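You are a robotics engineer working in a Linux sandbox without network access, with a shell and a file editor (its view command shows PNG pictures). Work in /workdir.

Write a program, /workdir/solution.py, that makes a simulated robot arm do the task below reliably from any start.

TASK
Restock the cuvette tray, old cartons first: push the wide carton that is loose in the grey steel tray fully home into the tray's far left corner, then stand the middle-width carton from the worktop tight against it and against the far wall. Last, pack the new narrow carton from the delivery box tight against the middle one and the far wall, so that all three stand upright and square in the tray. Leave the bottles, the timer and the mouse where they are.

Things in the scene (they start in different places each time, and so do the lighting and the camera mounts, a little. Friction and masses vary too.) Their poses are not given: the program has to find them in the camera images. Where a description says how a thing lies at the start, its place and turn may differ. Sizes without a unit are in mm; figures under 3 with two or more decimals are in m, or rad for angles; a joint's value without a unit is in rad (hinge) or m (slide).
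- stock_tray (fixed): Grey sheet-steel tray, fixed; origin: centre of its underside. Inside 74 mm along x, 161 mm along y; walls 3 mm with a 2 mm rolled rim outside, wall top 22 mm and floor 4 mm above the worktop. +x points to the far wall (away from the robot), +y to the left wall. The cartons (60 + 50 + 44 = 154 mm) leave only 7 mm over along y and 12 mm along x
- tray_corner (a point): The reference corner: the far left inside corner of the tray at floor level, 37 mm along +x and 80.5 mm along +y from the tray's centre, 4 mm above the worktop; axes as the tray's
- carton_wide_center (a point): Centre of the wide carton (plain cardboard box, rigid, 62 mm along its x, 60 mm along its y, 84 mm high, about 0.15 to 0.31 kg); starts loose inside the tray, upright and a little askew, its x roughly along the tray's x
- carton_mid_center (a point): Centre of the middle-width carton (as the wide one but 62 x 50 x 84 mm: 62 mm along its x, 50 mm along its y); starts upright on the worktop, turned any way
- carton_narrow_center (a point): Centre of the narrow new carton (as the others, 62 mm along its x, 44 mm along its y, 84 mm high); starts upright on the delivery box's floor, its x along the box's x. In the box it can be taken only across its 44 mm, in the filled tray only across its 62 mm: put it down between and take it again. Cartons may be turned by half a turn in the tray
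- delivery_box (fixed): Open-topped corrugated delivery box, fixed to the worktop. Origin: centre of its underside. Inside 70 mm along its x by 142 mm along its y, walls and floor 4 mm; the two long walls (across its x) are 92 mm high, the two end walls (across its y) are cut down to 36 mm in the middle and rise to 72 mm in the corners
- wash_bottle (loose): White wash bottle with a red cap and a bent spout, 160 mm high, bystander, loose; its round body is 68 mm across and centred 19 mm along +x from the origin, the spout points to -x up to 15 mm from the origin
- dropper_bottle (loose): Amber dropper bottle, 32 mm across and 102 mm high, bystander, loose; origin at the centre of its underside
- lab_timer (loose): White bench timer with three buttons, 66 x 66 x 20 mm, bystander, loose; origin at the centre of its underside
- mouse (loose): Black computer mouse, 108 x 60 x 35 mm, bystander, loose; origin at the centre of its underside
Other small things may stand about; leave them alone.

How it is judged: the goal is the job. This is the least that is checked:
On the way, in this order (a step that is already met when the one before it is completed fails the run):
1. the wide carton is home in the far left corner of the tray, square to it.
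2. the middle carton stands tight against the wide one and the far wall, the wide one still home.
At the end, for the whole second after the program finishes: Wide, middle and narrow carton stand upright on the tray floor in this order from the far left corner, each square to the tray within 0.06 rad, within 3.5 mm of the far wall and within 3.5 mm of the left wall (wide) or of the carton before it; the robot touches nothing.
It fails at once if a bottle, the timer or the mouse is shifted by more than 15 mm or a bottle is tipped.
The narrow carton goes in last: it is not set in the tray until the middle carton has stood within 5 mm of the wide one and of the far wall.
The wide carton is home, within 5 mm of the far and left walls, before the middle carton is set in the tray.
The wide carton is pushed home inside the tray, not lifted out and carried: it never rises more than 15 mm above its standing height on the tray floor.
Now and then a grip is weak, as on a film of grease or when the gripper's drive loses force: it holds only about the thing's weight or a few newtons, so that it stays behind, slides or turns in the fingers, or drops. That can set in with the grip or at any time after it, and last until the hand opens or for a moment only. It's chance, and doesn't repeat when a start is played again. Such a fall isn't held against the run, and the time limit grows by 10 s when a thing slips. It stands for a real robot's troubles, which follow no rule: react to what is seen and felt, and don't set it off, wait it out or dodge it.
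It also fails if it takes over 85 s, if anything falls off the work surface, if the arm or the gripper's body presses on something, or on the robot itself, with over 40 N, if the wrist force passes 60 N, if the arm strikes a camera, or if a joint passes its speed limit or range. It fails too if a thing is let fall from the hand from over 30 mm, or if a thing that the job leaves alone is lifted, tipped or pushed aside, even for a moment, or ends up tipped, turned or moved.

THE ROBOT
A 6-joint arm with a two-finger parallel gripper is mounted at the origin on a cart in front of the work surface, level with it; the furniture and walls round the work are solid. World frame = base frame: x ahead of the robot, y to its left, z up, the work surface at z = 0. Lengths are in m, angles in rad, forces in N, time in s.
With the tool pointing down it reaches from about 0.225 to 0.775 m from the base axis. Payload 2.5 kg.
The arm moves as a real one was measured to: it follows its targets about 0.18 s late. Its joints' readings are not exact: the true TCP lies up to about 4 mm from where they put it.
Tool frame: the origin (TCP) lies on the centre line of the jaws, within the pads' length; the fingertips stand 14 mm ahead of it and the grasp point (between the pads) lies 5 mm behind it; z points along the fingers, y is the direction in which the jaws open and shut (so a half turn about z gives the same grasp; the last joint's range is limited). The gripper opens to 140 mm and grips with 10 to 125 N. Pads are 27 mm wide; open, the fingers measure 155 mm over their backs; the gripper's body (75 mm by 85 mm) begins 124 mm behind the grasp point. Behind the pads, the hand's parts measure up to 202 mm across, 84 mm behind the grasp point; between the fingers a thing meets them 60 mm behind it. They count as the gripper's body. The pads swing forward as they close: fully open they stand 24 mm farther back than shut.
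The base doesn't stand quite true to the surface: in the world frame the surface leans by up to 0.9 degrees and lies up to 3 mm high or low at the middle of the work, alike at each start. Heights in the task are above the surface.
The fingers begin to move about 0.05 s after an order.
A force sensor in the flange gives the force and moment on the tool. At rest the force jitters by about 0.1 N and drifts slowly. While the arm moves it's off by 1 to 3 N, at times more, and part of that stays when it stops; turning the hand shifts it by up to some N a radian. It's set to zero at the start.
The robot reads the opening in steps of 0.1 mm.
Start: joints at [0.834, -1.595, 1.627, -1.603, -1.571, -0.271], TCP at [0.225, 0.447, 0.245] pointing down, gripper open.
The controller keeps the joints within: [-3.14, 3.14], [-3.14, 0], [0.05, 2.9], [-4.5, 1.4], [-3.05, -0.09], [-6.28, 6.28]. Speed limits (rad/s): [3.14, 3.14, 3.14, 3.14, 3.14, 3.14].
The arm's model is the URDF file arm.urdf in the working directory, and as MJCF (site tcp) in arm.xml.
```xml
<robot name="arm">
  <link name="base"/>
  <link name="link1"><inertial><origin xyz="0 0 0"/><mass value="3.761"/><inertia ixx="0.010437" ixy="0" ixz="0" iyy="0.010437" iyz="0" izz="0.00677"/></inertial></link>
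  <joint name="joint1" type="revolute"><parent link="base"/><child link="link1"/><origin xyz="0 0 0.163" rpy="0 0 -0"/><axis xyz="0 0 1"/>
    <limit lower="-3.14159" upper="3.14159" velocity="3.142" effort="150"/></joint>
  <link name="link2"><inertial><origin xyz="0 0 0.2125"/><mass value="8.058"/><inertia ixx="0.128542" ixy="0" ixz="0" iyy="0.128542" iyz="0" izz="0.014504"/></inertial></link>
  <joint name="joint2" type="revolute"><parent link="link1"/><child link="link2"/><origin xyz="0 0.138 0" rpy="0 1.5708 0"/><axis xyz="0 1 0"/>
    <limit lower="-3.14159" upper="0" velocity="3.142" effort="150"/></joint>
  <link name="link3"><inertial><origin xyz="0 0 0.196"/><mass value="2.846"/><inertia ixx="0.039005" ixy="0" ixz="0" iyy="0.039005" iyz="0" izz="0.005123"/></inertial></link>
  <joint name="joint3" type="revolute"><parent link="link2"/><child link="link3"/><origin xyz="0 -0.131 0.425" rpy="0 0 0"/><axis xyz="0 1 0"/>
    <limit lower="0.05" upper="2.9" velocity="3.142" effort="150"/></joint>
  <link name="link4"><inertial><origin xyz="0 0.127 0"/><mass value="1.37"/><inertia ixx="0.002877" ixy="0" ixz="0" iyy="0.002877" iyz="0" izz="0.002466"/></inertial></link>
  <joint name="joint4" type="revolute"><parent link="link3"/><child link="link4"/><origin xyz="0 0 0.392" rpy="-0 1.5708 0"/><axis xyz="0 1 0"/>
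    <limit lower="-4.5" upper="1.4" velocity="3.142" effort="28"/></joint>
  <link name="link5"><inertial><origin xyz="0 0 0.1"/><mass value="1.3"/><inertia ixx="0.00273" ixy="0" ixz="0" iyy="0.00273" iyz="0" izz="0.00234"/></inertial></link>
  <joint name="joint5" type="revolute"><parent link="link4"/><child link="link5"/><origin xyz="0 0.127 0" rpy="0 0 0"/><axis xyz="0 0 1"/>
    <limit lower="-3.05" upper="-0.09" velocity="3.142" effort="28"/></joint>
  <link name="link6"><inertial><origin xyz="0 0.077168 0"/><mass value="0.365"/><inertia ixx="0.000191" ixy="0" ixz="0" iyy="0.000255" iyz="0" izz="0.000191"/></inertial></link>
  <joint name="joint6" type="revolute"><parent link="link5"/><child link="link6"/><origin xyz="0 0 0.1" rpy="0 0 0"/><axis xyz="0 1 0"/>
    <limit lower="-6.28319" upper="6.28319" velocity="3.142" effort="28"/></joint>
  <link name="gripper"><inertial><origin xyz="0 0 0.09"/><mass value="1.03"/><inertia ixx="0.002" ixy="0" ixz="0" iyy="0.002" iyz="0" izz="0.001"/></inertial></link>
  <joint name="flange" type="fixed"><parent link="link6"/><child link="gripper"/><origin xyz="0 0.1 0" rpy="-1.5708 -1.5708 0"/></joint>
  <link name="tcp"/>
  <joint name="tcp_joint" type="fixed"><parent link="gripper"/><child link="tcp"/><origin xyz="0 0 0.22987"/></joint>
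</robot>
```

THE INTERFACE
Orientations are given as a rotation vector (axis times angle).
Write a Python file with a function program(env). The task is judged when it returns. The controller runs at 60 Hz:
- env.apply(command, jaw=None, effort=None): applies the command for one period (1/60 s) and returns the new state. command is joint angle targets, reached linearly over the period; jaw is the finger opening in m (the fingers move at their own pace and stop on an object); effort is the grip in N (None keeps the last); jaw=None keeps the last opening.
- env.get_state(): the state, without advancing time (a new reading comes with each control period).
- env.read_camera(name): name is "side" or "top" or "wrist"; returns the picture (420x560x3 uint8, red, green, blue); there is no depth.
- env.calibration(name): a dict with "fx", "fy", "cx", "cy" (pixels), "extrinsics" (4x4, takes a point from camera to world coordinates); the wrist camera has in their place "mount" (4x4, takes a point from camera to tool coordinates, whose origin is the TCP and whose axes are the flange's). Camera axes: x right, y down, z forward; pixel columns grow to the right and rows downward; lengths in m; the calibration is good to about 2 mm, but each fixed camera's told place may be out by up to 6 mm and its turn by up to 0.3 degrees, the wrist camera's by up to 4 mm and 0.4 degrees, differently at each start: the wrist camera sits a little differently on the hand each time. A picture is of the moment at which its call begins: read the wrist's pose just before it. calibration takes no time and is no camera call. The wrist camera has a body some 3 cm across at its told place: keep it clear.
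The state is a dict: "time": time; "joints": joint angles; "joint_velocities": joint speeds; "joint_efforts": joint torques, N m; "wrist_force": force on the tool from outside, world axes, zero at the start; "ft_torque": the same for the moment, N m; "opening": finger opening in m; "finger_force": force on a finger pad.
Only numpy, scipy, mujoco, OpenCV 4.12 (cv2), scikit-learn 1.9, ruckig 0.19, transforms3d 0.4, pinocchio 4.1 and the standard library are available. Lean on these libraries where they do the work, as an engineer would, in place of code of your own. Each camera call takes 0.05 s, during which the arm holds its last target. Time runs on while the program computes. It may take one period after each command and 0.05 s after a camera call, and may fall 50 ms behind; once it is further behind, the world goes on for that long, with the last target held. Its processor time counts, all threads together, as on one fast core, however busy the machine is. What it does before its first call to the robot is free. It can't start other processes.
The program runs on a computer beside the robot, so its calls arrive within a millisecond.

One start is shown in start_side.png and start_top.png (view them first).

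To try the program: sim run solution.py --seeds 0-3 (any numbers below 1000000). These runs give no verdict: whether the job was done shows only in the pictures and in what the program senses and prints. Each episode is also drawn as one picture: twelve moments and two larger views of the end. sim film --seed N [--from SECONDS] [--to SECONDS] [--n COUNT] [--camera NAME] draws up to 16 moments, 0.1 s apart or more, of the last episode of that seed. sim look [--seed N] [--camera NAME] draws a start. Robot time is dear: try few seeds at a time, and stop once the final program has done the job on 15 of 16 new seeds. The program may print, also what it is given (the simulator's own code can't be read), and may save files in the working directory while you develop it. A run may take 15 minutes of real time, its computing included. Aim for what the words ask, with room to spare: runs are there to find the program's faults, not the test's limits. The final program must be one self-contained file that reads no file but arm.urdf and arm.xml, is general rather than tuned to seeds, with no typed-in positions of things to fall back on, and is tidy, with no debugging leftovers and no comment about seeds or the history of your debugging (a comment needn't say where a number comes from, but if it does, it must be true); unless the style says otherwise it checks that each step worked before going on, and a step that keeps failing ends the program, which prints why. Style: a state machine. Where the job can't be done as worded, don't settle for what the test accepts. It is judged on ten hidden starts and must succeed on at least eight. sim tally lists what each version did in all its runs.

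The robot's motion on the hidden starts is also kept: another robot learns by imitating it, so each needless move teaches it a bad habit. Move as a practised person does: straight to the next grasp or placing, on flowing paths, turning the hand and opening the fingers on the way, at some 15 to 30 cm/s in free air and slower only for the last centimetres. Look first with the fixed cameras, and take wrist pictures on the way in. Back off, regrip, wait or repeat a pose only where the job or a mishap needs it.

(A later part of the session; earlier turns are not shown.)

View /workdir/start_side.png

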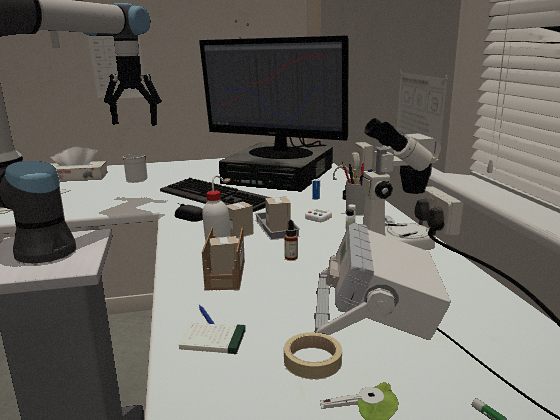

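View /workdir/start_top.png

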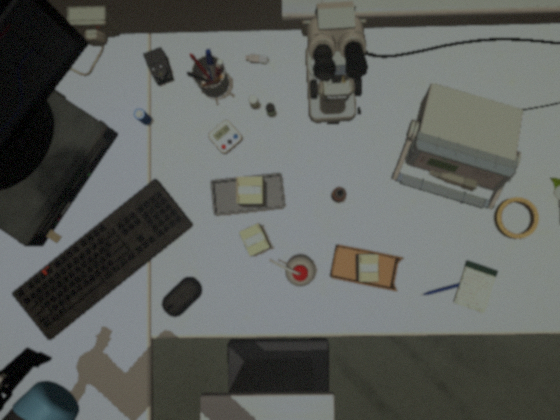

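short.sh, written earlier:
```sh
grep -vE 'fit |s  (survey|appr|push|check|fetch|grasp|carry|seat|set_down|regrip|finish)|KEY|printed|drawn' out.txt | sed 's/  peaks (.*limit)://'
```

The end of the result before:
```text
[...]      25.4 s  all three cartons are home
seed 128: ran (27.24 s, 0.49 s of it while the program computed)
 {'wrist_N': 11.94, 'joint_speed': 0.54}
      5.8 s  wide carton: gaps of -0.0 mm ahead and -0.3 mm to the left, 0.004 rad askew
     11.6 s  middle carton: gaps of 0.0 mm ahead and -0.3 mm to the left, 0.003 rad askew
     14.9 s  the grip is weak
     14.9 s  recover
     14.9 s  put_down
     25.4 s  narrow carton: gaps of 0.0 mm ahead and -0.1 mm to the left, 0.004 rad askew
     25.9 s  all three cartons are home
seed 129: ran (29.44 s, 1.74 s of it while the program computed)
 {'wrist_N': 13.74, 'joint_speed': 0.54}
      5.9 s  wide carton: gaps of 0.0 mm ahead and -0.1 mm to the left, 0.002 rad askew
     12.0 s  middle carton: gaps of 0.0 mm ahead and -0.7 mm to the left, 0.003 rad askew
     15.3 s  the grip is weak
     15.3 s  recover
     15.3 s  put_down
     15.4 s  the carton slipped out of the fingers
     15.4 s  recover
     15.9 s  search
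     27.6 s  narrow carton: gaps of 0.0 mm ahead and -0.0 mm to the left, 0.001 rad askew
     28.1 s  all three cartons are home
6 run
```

```bash
cd /workdir && sim run solution.py --seeds 130-134 > out.txt 2>&1; cp out.txt final_2.txt; bash dev/short.sh
```

```bash
cd /workdir && sim run solution.py --seeds 135-139 > out.txt 2>&1; cp out.txt final_3.txt; bash dev/short.sh
python - <<'EOF'
import re,cv2,numpy as np,subprocess
fs=[m for f in ('final_1.txt','final_2.txt','final_3.txt') for m in re.findall(r'seed (\d+) drawn, picture: (\S+)',open(f).read())]
t=[];d=[]
for s,f in fs:
    F=cv2.imread(f); im=F[675:1125,100:550].copy(); cv2.putText(im,s,(5,440),0,.9,(0,0,255),2); t.append(im)
    p=subprocess.run(['sim','look','--seed',s,'--camera','top'],capture_output=True,text=True).stdout.split()[-1]; A=cv2.imread(p); 
    B=F[675:1125,600:1200]; A=cv2.resize(A,(600,450),interpolation=cv2.INTER_AREA); im=cv2.addWeighted(A,.5,B,.5,0)[40:380,130:530].copy(); im=cv2.resize(im,None,fx=1.2,fy=1.2); cv2.putText(im,s,(5,25),0,.9,(0,0,255),2); d.append(im)
for n,x in (('ends',t),('blend',d)): cv2.imwrite(f'pics/{n}.png',np.vstack([np.hstack(x[i:i+4]) for i in range(0,16,4)]))
EOF
```

View /workdir/pics/ends.png

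View /workdir/pics/blend.png

```text
seed 130: ran (26.95 s, 0.4 s of it while the program computed)
 {'wrist_N': 13.5, 'joint_speed': 0.54}
      5.8 s  wide carton: gaps of 0.3 mm ahead and -0.7 mm to the left, 0.004 rad askew
     12.1 s  middle carton: gaps of 0.8 mm ahead and -0.2 mm to the left, 0.010 rad askew
     20.1 s  the grip is weak
     20.1 s  recover
     20.1 s  put_down
     25.1 s  narrow carton: gaps of 0.9 mm ahead and -0.3 mm to the left, 0.005 rad askew
     25.6 s  all three cartons are home
seed 131: ran (23.44 s, 0.38 s of it while the program computed)
 {'wrist_N': 9.72, 'joint_speed': 0.57}
      5.5 s  wide carton: gaps of 0.0 mm ahead and -0.6 mm to the left, 0.007 rad askew
     11.3 s  middle carton: gaps of 0.0 mm ahead and 0.1 mm to the left, 0.002 rad askew
     21.6 s  narrow carton: gaps of 0.0 mm ahead and -0.2 mm to the left, 0.008 rad askew
     22.1 s  all three cartons are home
seed 132: ran (25.37 s, 0.38 s of it while the program computed)
 {'wrist_N': 15.44, 'joint_speed': 0.54}
      5.9 s  wide carton: gaps of 0.0 mm ahead and -0.4 mm to the left, 0.009 rad askew
     12.8 s  middle carton: gaps of -0.0 mm ahead and 0.2 mm to the left, 0.007 rad askew
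     23.5 s  narrow carton: gaps of 0.1 mm ahead and -0.5 mm to the left, 0.007 rad askew
     24.1 s  all three cartons are home
seed 133: ran (24.23 s, 0.38 s of it while the program computed)
 {'wrist_N': 14.68, 'joint_speed': 0.54}
      6.1 s  wide carton: gaps of 0.1 mm ahead and -0.0 mm to the left, 0.002 rad askew
     12.0 s  middle carton: gaps of -0.0 mm ahead and -0.5 mm to the left, 0.012 rad askew
     22.4 s  narrow carton: gaps of -0.0 mm ahead and -0.3 mm to the left, 0.005 rad askew
     22.9 s  all three cartons are home
seed 134: ran (27.96 s, 0.39 s of it while the program computed)
 {'wrist_N': 14.02, 'joint_speed': 0.63}
      5.9 s  wide carton: gaps of 0.0 mm ahead and -0.6 mm to the left, 0.004 rad askew
      9.3 s  the grip is weak
      9.3 s  recover
      9.3 s  put_down
     15.0 s  middle carton: gaps of -0.0 mm ahead and -0.1 mm to the left, 0.006 rad askew
     26.1 s  narrow carton: gaps of 0.0 mm ahead and 0.2 mm to the left, 0.002 rad askew
     26.7 s  all three cartons are home
5 run
```

```text
seed 135: ran (25.27 s, 0.23 s of it while the program computed)
 {'wrist_N': 13.2, 'joint_speed': 0.54}
      6.5 s  wide carton: gaps of 0.6 mm ahead and -0.9 mm to the left, 0.001 rad askew
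     12.9 s  middle carton: gaps of 1.0 mm ahead and -0.3 mm to the left, 0.007 rad askew
     23.4 s  narrow carton: gaps of 0.9 mm ahead and -0.5 mm to the left, 0.003 rad askew
     24.0 s  all three cartons are home
seed 136: ran (26.48 s, 0.43 s of it while the program computed)
 {'wrist_N': 10.53, 'joint_speed': 0.63}
      5.1 s  wide carton: gaps of 0.0 mm ahead and -0.2 mm to the left, 0.003 rad askew
     11.3 s  middle carton: gaps of 0.1 mm ahead and -0.6 mm to the left, 0.001 rad askew
     19.3 s  the grip is weak
     19.3 s  recover
     19.3 s  put_down
     24.6 s  narrow carton: gaps of -0.0 mm ahead and -0.2 mm to the left, 0.002 rad askew
     25.2 s  all three cartons are home
seed 137: ran (25.1 s, 0.27 s of it while the program computed)
 {'wrist_N': 9.98, 'joint_speed': 0.54}
      6.2 s  wide carton: gaps of 0.2 mm ahead and -0.5 mm to the left, 0.001 rad askew
     11.9 s  middle carton: gaps of 0.4 mm ahead and -0.2 mm to the left, 0.002 rad askew
     23.2 s  narrow carton: gaps of 0.8 mm ahead and -0.1 mm to the left, 0.002 rad askew
     23.8 s  all three cartons are home
seed 138: ran (25.72 s, 0.27 s of it while the program computed)
 {'wrist_N': 14.93, 'joint_speed': 0.56}
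      5.5 s  wide carton: gaps of -0.0 mm ahead and 0.1 mm to the left, 0.011 rad askew
     12.5 s  middle carton: gaps of 0.3 mm ahead and -0.6 mm to the left, 0.006 rad askew
     23.9 s  narrow carton: gaps of 0.5 mm ahead and 0.0 mm to the left, 0.001 rad askew
     24.4 s  all three cartons are home
seed 139: ran (32.13 s, 1.87 s of it while the program computed)
 {'wrist_N': 15.55, 'joint_speed': 0.54}
      6.7 s  wide carton: gaps of 0.0 mm ahead and -1.2 mm to the left, 0.012 rad askew
     13.1 s  middle carton: gaps of 0.1 mm ahead and 0.1 mm to the left, 0.007 rad askew
     21.8 s  the grip is weak
     21.8 s  recover
     21.8 s  put_down
     21.8 s  the carton slipped out of the fingers
     21.8 s  recover
     22.4 s  search
     30.3 s  narrow carton: gaps of 1.9 mm ahead and 0.1 mm to the left, 0.014 rad askew
     30.8 s  all three cartons are home
5 run
```

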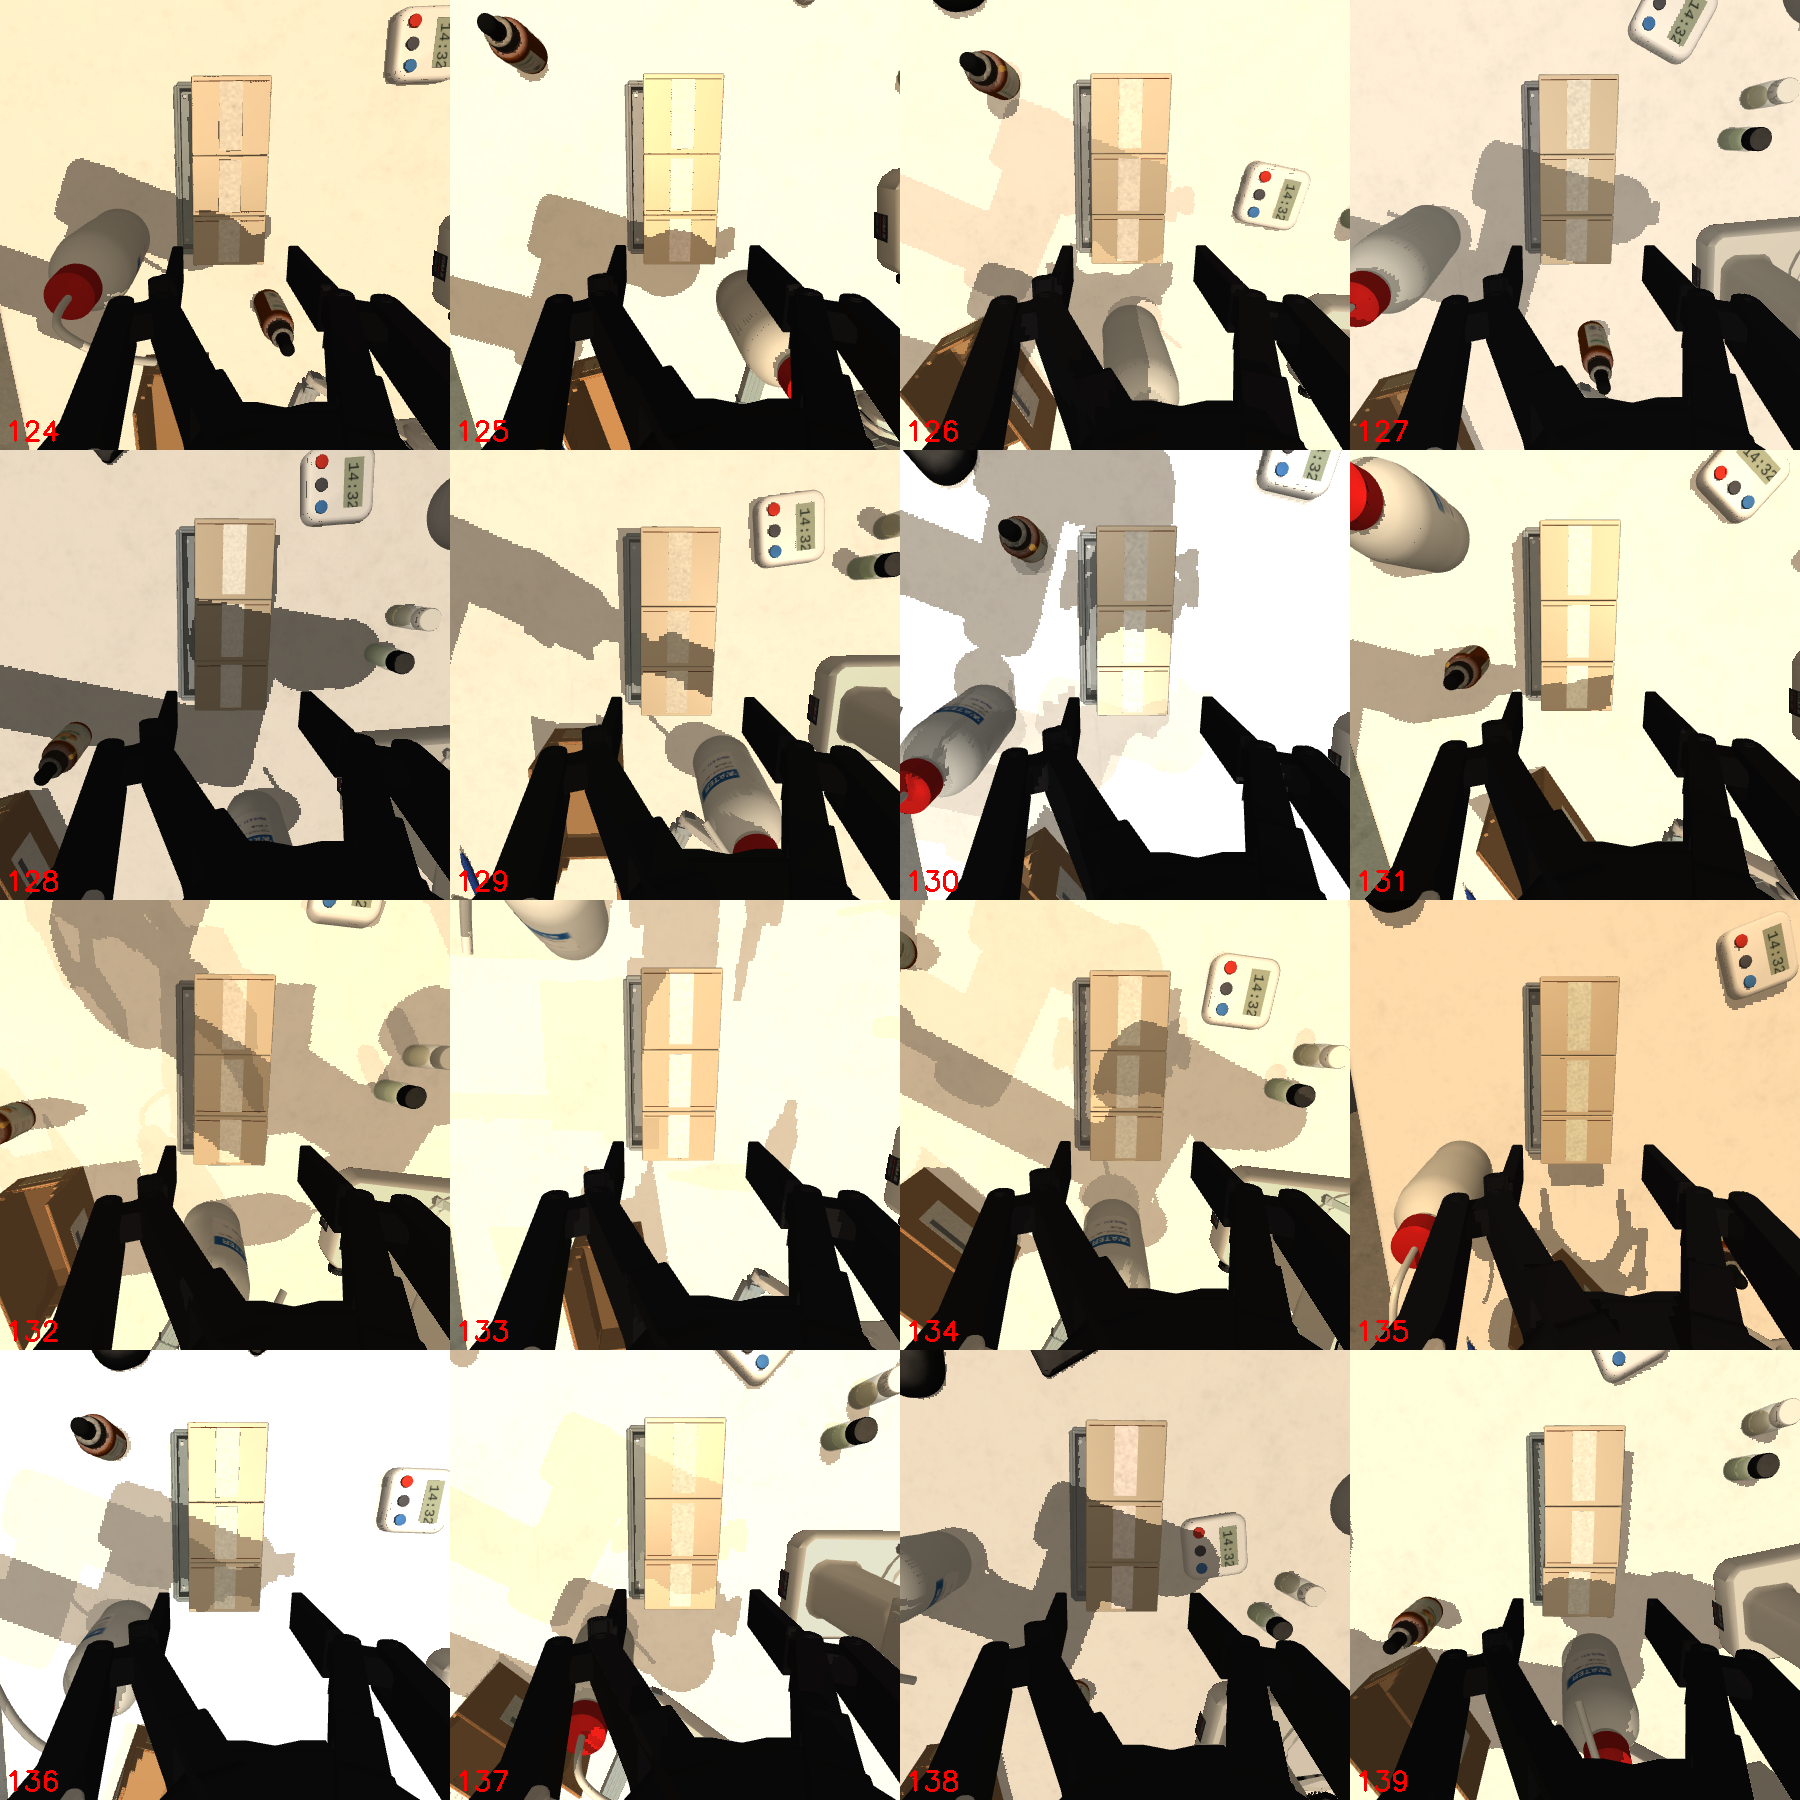

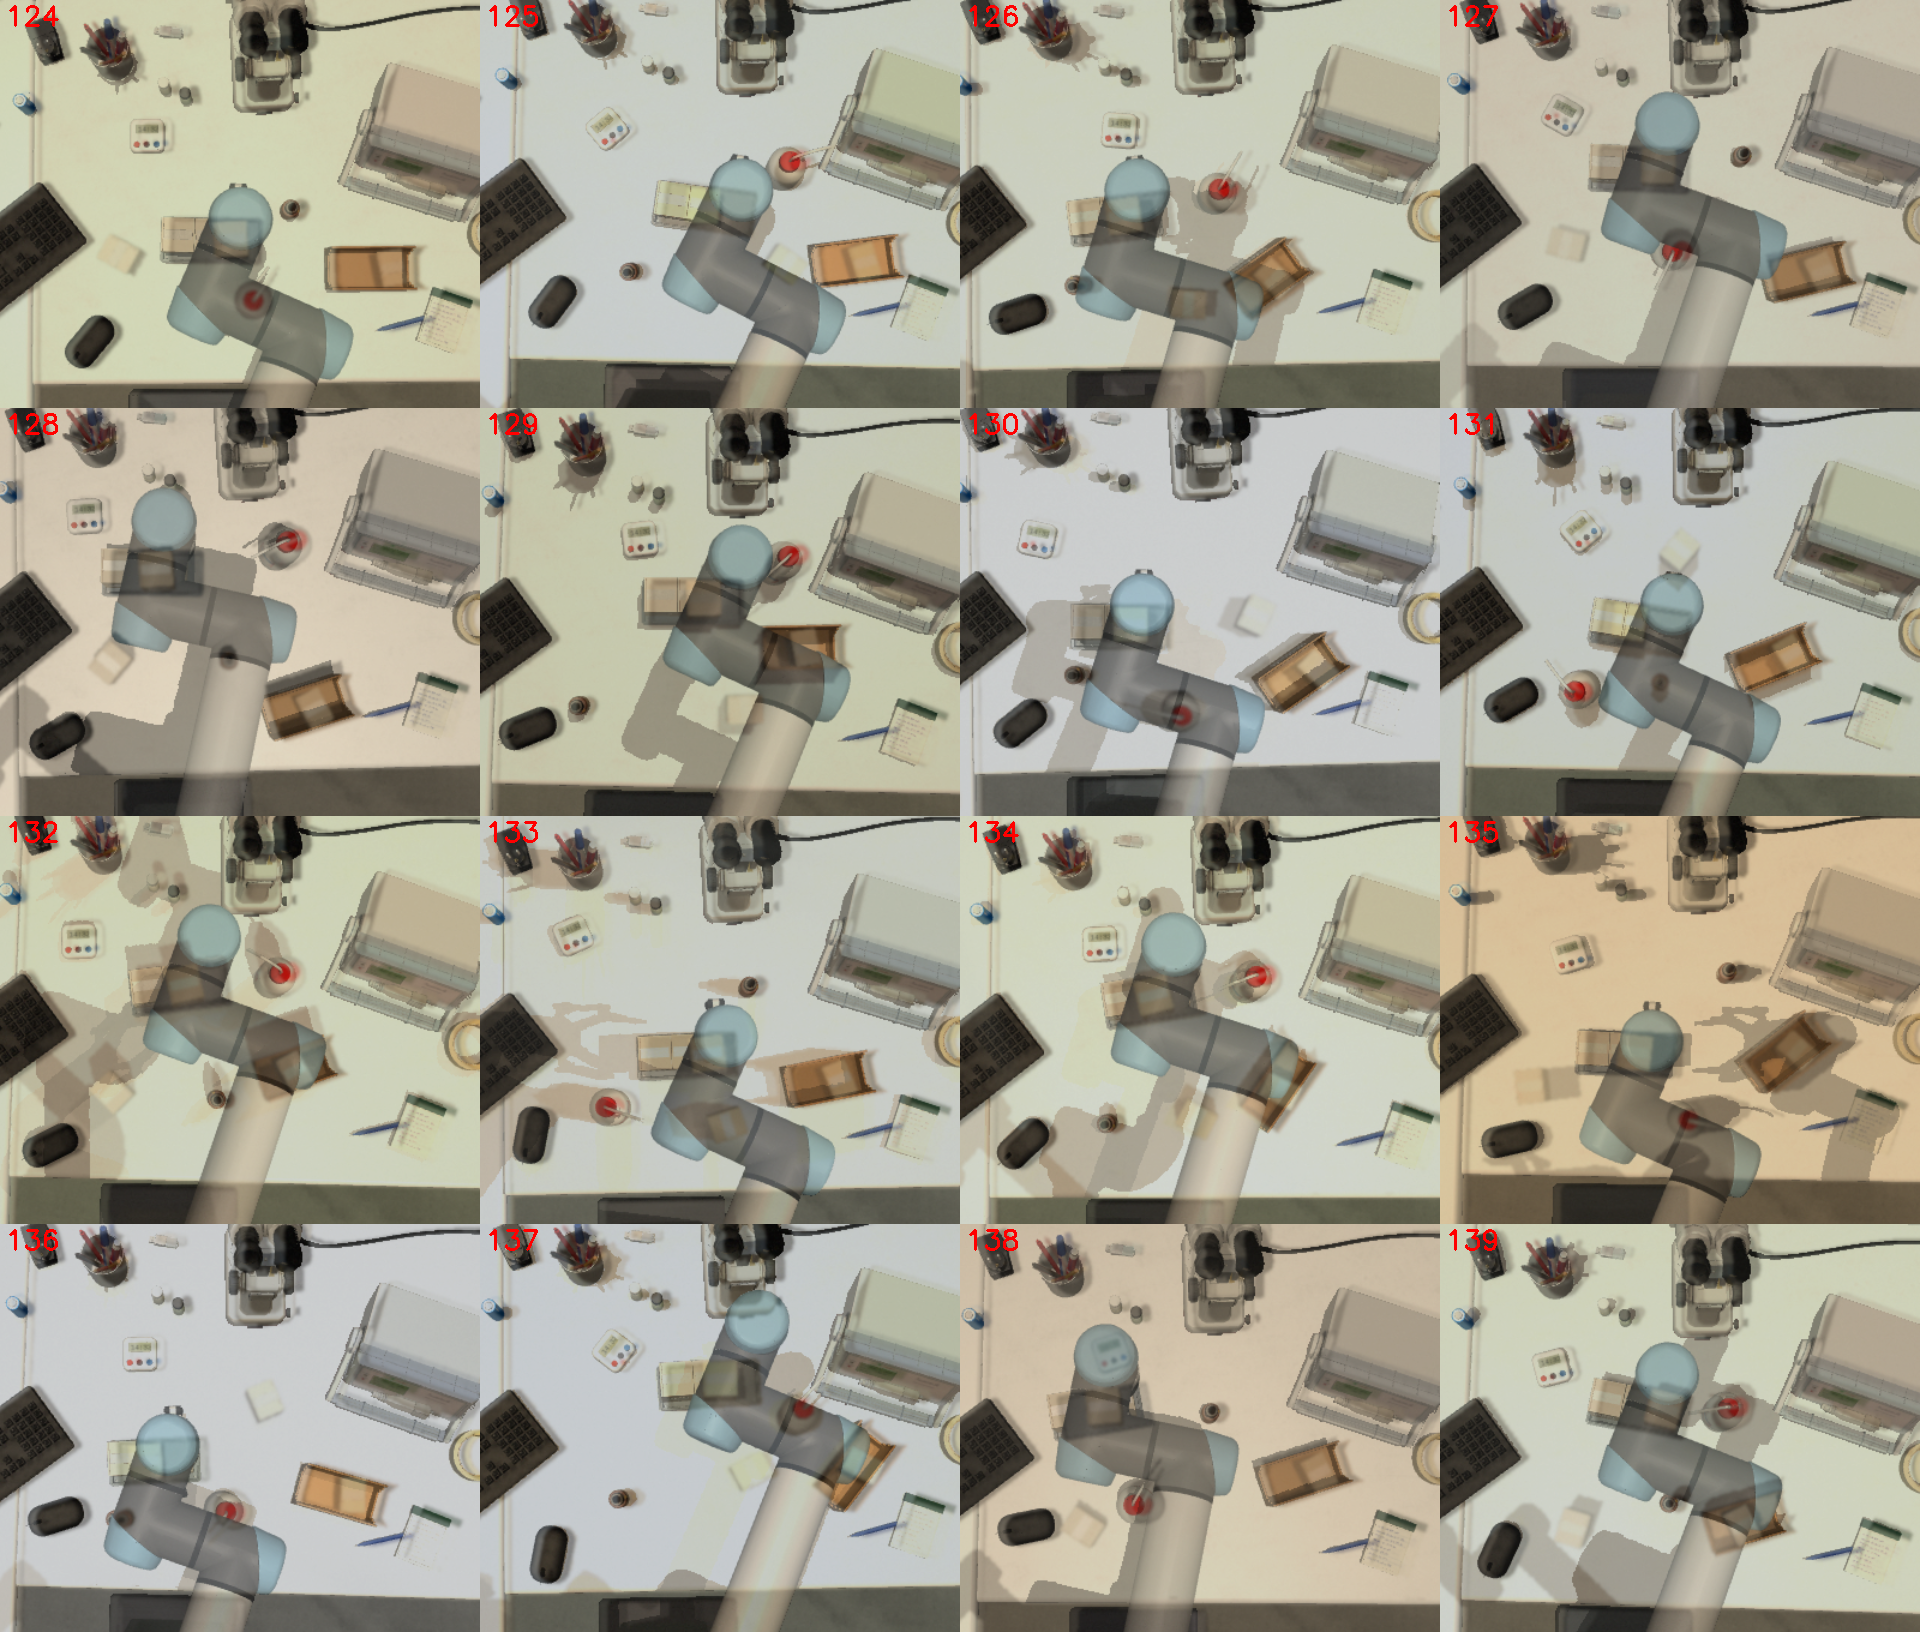

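```bash
cd /workdir && python - <<'EOF'
import subprocess,cv2,numpy as np
rows=[]
for s,T in ((124,26),(130,26.8),(135,25),(136,26.3),(137,25)):
    p=subprocess.run(f'sim film --seed {s} --from 0 --to {T} --n 2 --camera side'.split(),capture_output=True,text=True).stdout.split()[-1]; F=cv2.imread(p)
    w=300 if F.shape[0]<=225 else F.shape[0]*4//3; k=w/300; c=lambda i: cv2.resize(F[int(70*k):int(170*k),int(i*w+90*k):int(i*w+200*k)],(385,350),interpolation=cv2.INTER_CUBIC)
    a,b=c(0),c(1); im=np.vstack([a,b,cv2.absdiff(a,b)]); cv2.putText(im,str(s),(5,25),0,.9,(0,0,255),2); rows.append(im)
cv2.imwrite('pics/z.png',np.hstack(rows))
EOF
sim tally | tail -25; md5sum solution.py; grep -nE "open\(|from_xml|pickle|import " solution.py
```

View /workdir/pics/z.png

```text
versions 1-12: 163 runs
version 13, dev/run.py: 2 runs, on seeds 27-28; peak wrist force 67 N, highest fall 38 mm, largest shift of a thing to be left alone 0 mm
version 14, dev/run.py: 2 runs, on seeds 29-30; peak wrist force 17 N, highest fall 33 mm, largest shift of a thing to be left alone 0 mm
version 15, dev/run.py: 4 runs, on seeds 31-34; peak wrist force 14 N, highest fall 0 mm, largest shift of a thing to be left alone 0 mm
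version 16, dev/run.py: 5 runs, on seeds 27-28,35-37; peak wrist force 16 N, highest fall 32 mm, largest shift of a thing to be left alone 0 mm
version 17, dev/run.py: 2 runs, on seeds 30,38; peak wrist force 21 N, highest fall 77 mm, largest shift of a thing to be left alone 3 mm
version 18, dev/run.py: 2 runs, on seeds 30,38; peak wrist force 17 N, highest fall 41 mm, largest shift of a thing to be left alone 0 mm
version 19, solution.py: 4 runs, on seeds 100-103; peak wrist force 14 N, highest fall 0 mm, largest shift of a thing to be left alone 0 mm
version 20, solution.py: 4 runs, on seeds 104-107; peak wrist force 73 N, highest fall 0 mm, largest shift of a thing to be left alone 0 mm
version 21, dev/run.py: 6 runs, on seeds 107,203,226,235,245,252; peak wrist force 21 N, highest fall 0 mm, largest shift of a thing to be left alone 0 mm
version 22, solution.py: 16 runs, on seeds 108-123; peak wrist force 44 N, highest fall 0 mm, largest shift of a thing to be left alone 0 mm
version 23, dev/run.py: 2 runs, on seeds 39-40; peak wrist force 16 N, highest fall 25 mm, largest shift of a thing to be left alone 0 mm
version 24, solution.py as it stands: 16 runs, on seeds 124-139; peak wrist force 16 N, highest fall 1 mm, largest shift of a thing to be left alone 0 mm
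f7318f9052923c654528cc0a9cf14929  solution.py
10:from collections import Counter
11:from dataclasses import dataclass
13:import cv2
14:import mujoco
15:import numpy as np
16:import ruckig
17:from scipy.ndimage import distance_transform_edt, maximum_filter1d
18:from scipy.optimize import least_squares
19:from scipy.signal import lfilter
20:from scipy.spatial import ConvexHull
21:from scipy.spatial.transform import Rotation
542:        self.model = mujoco.MjModel.from_xml_path('arm.xml')
```

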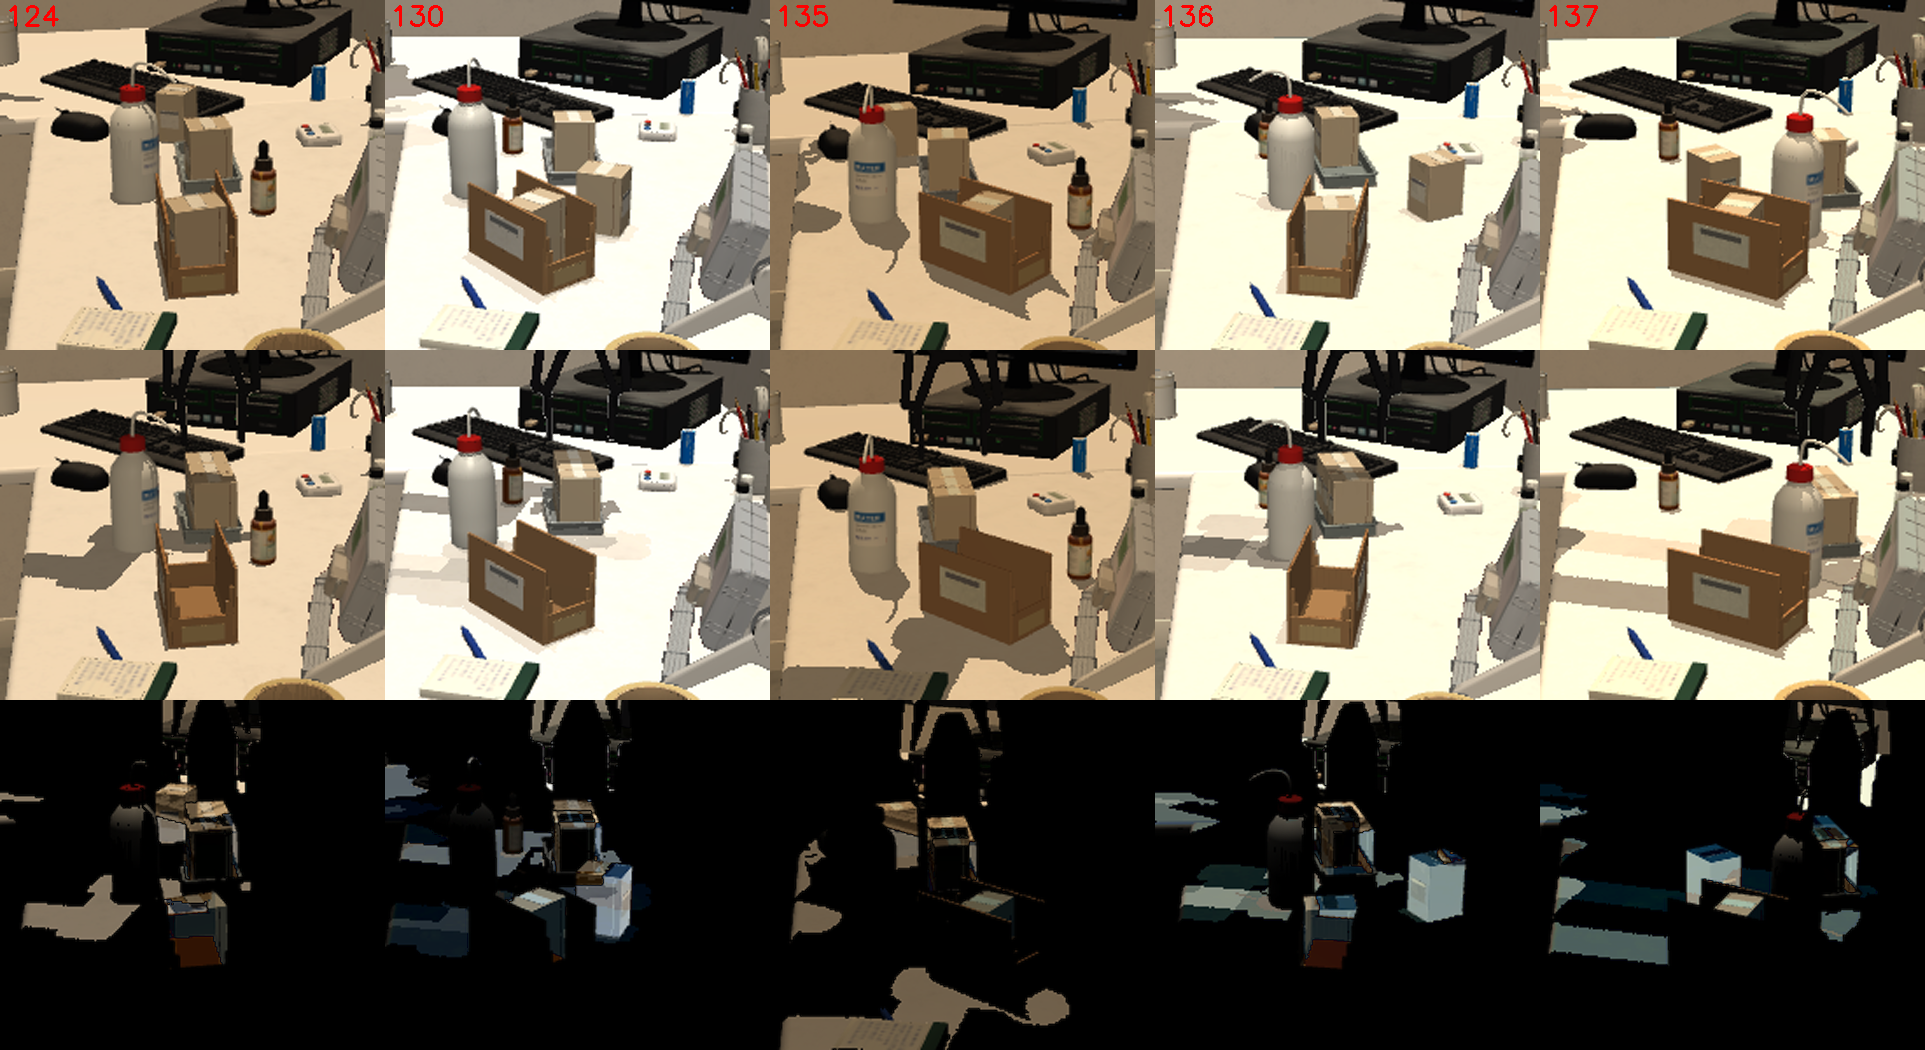

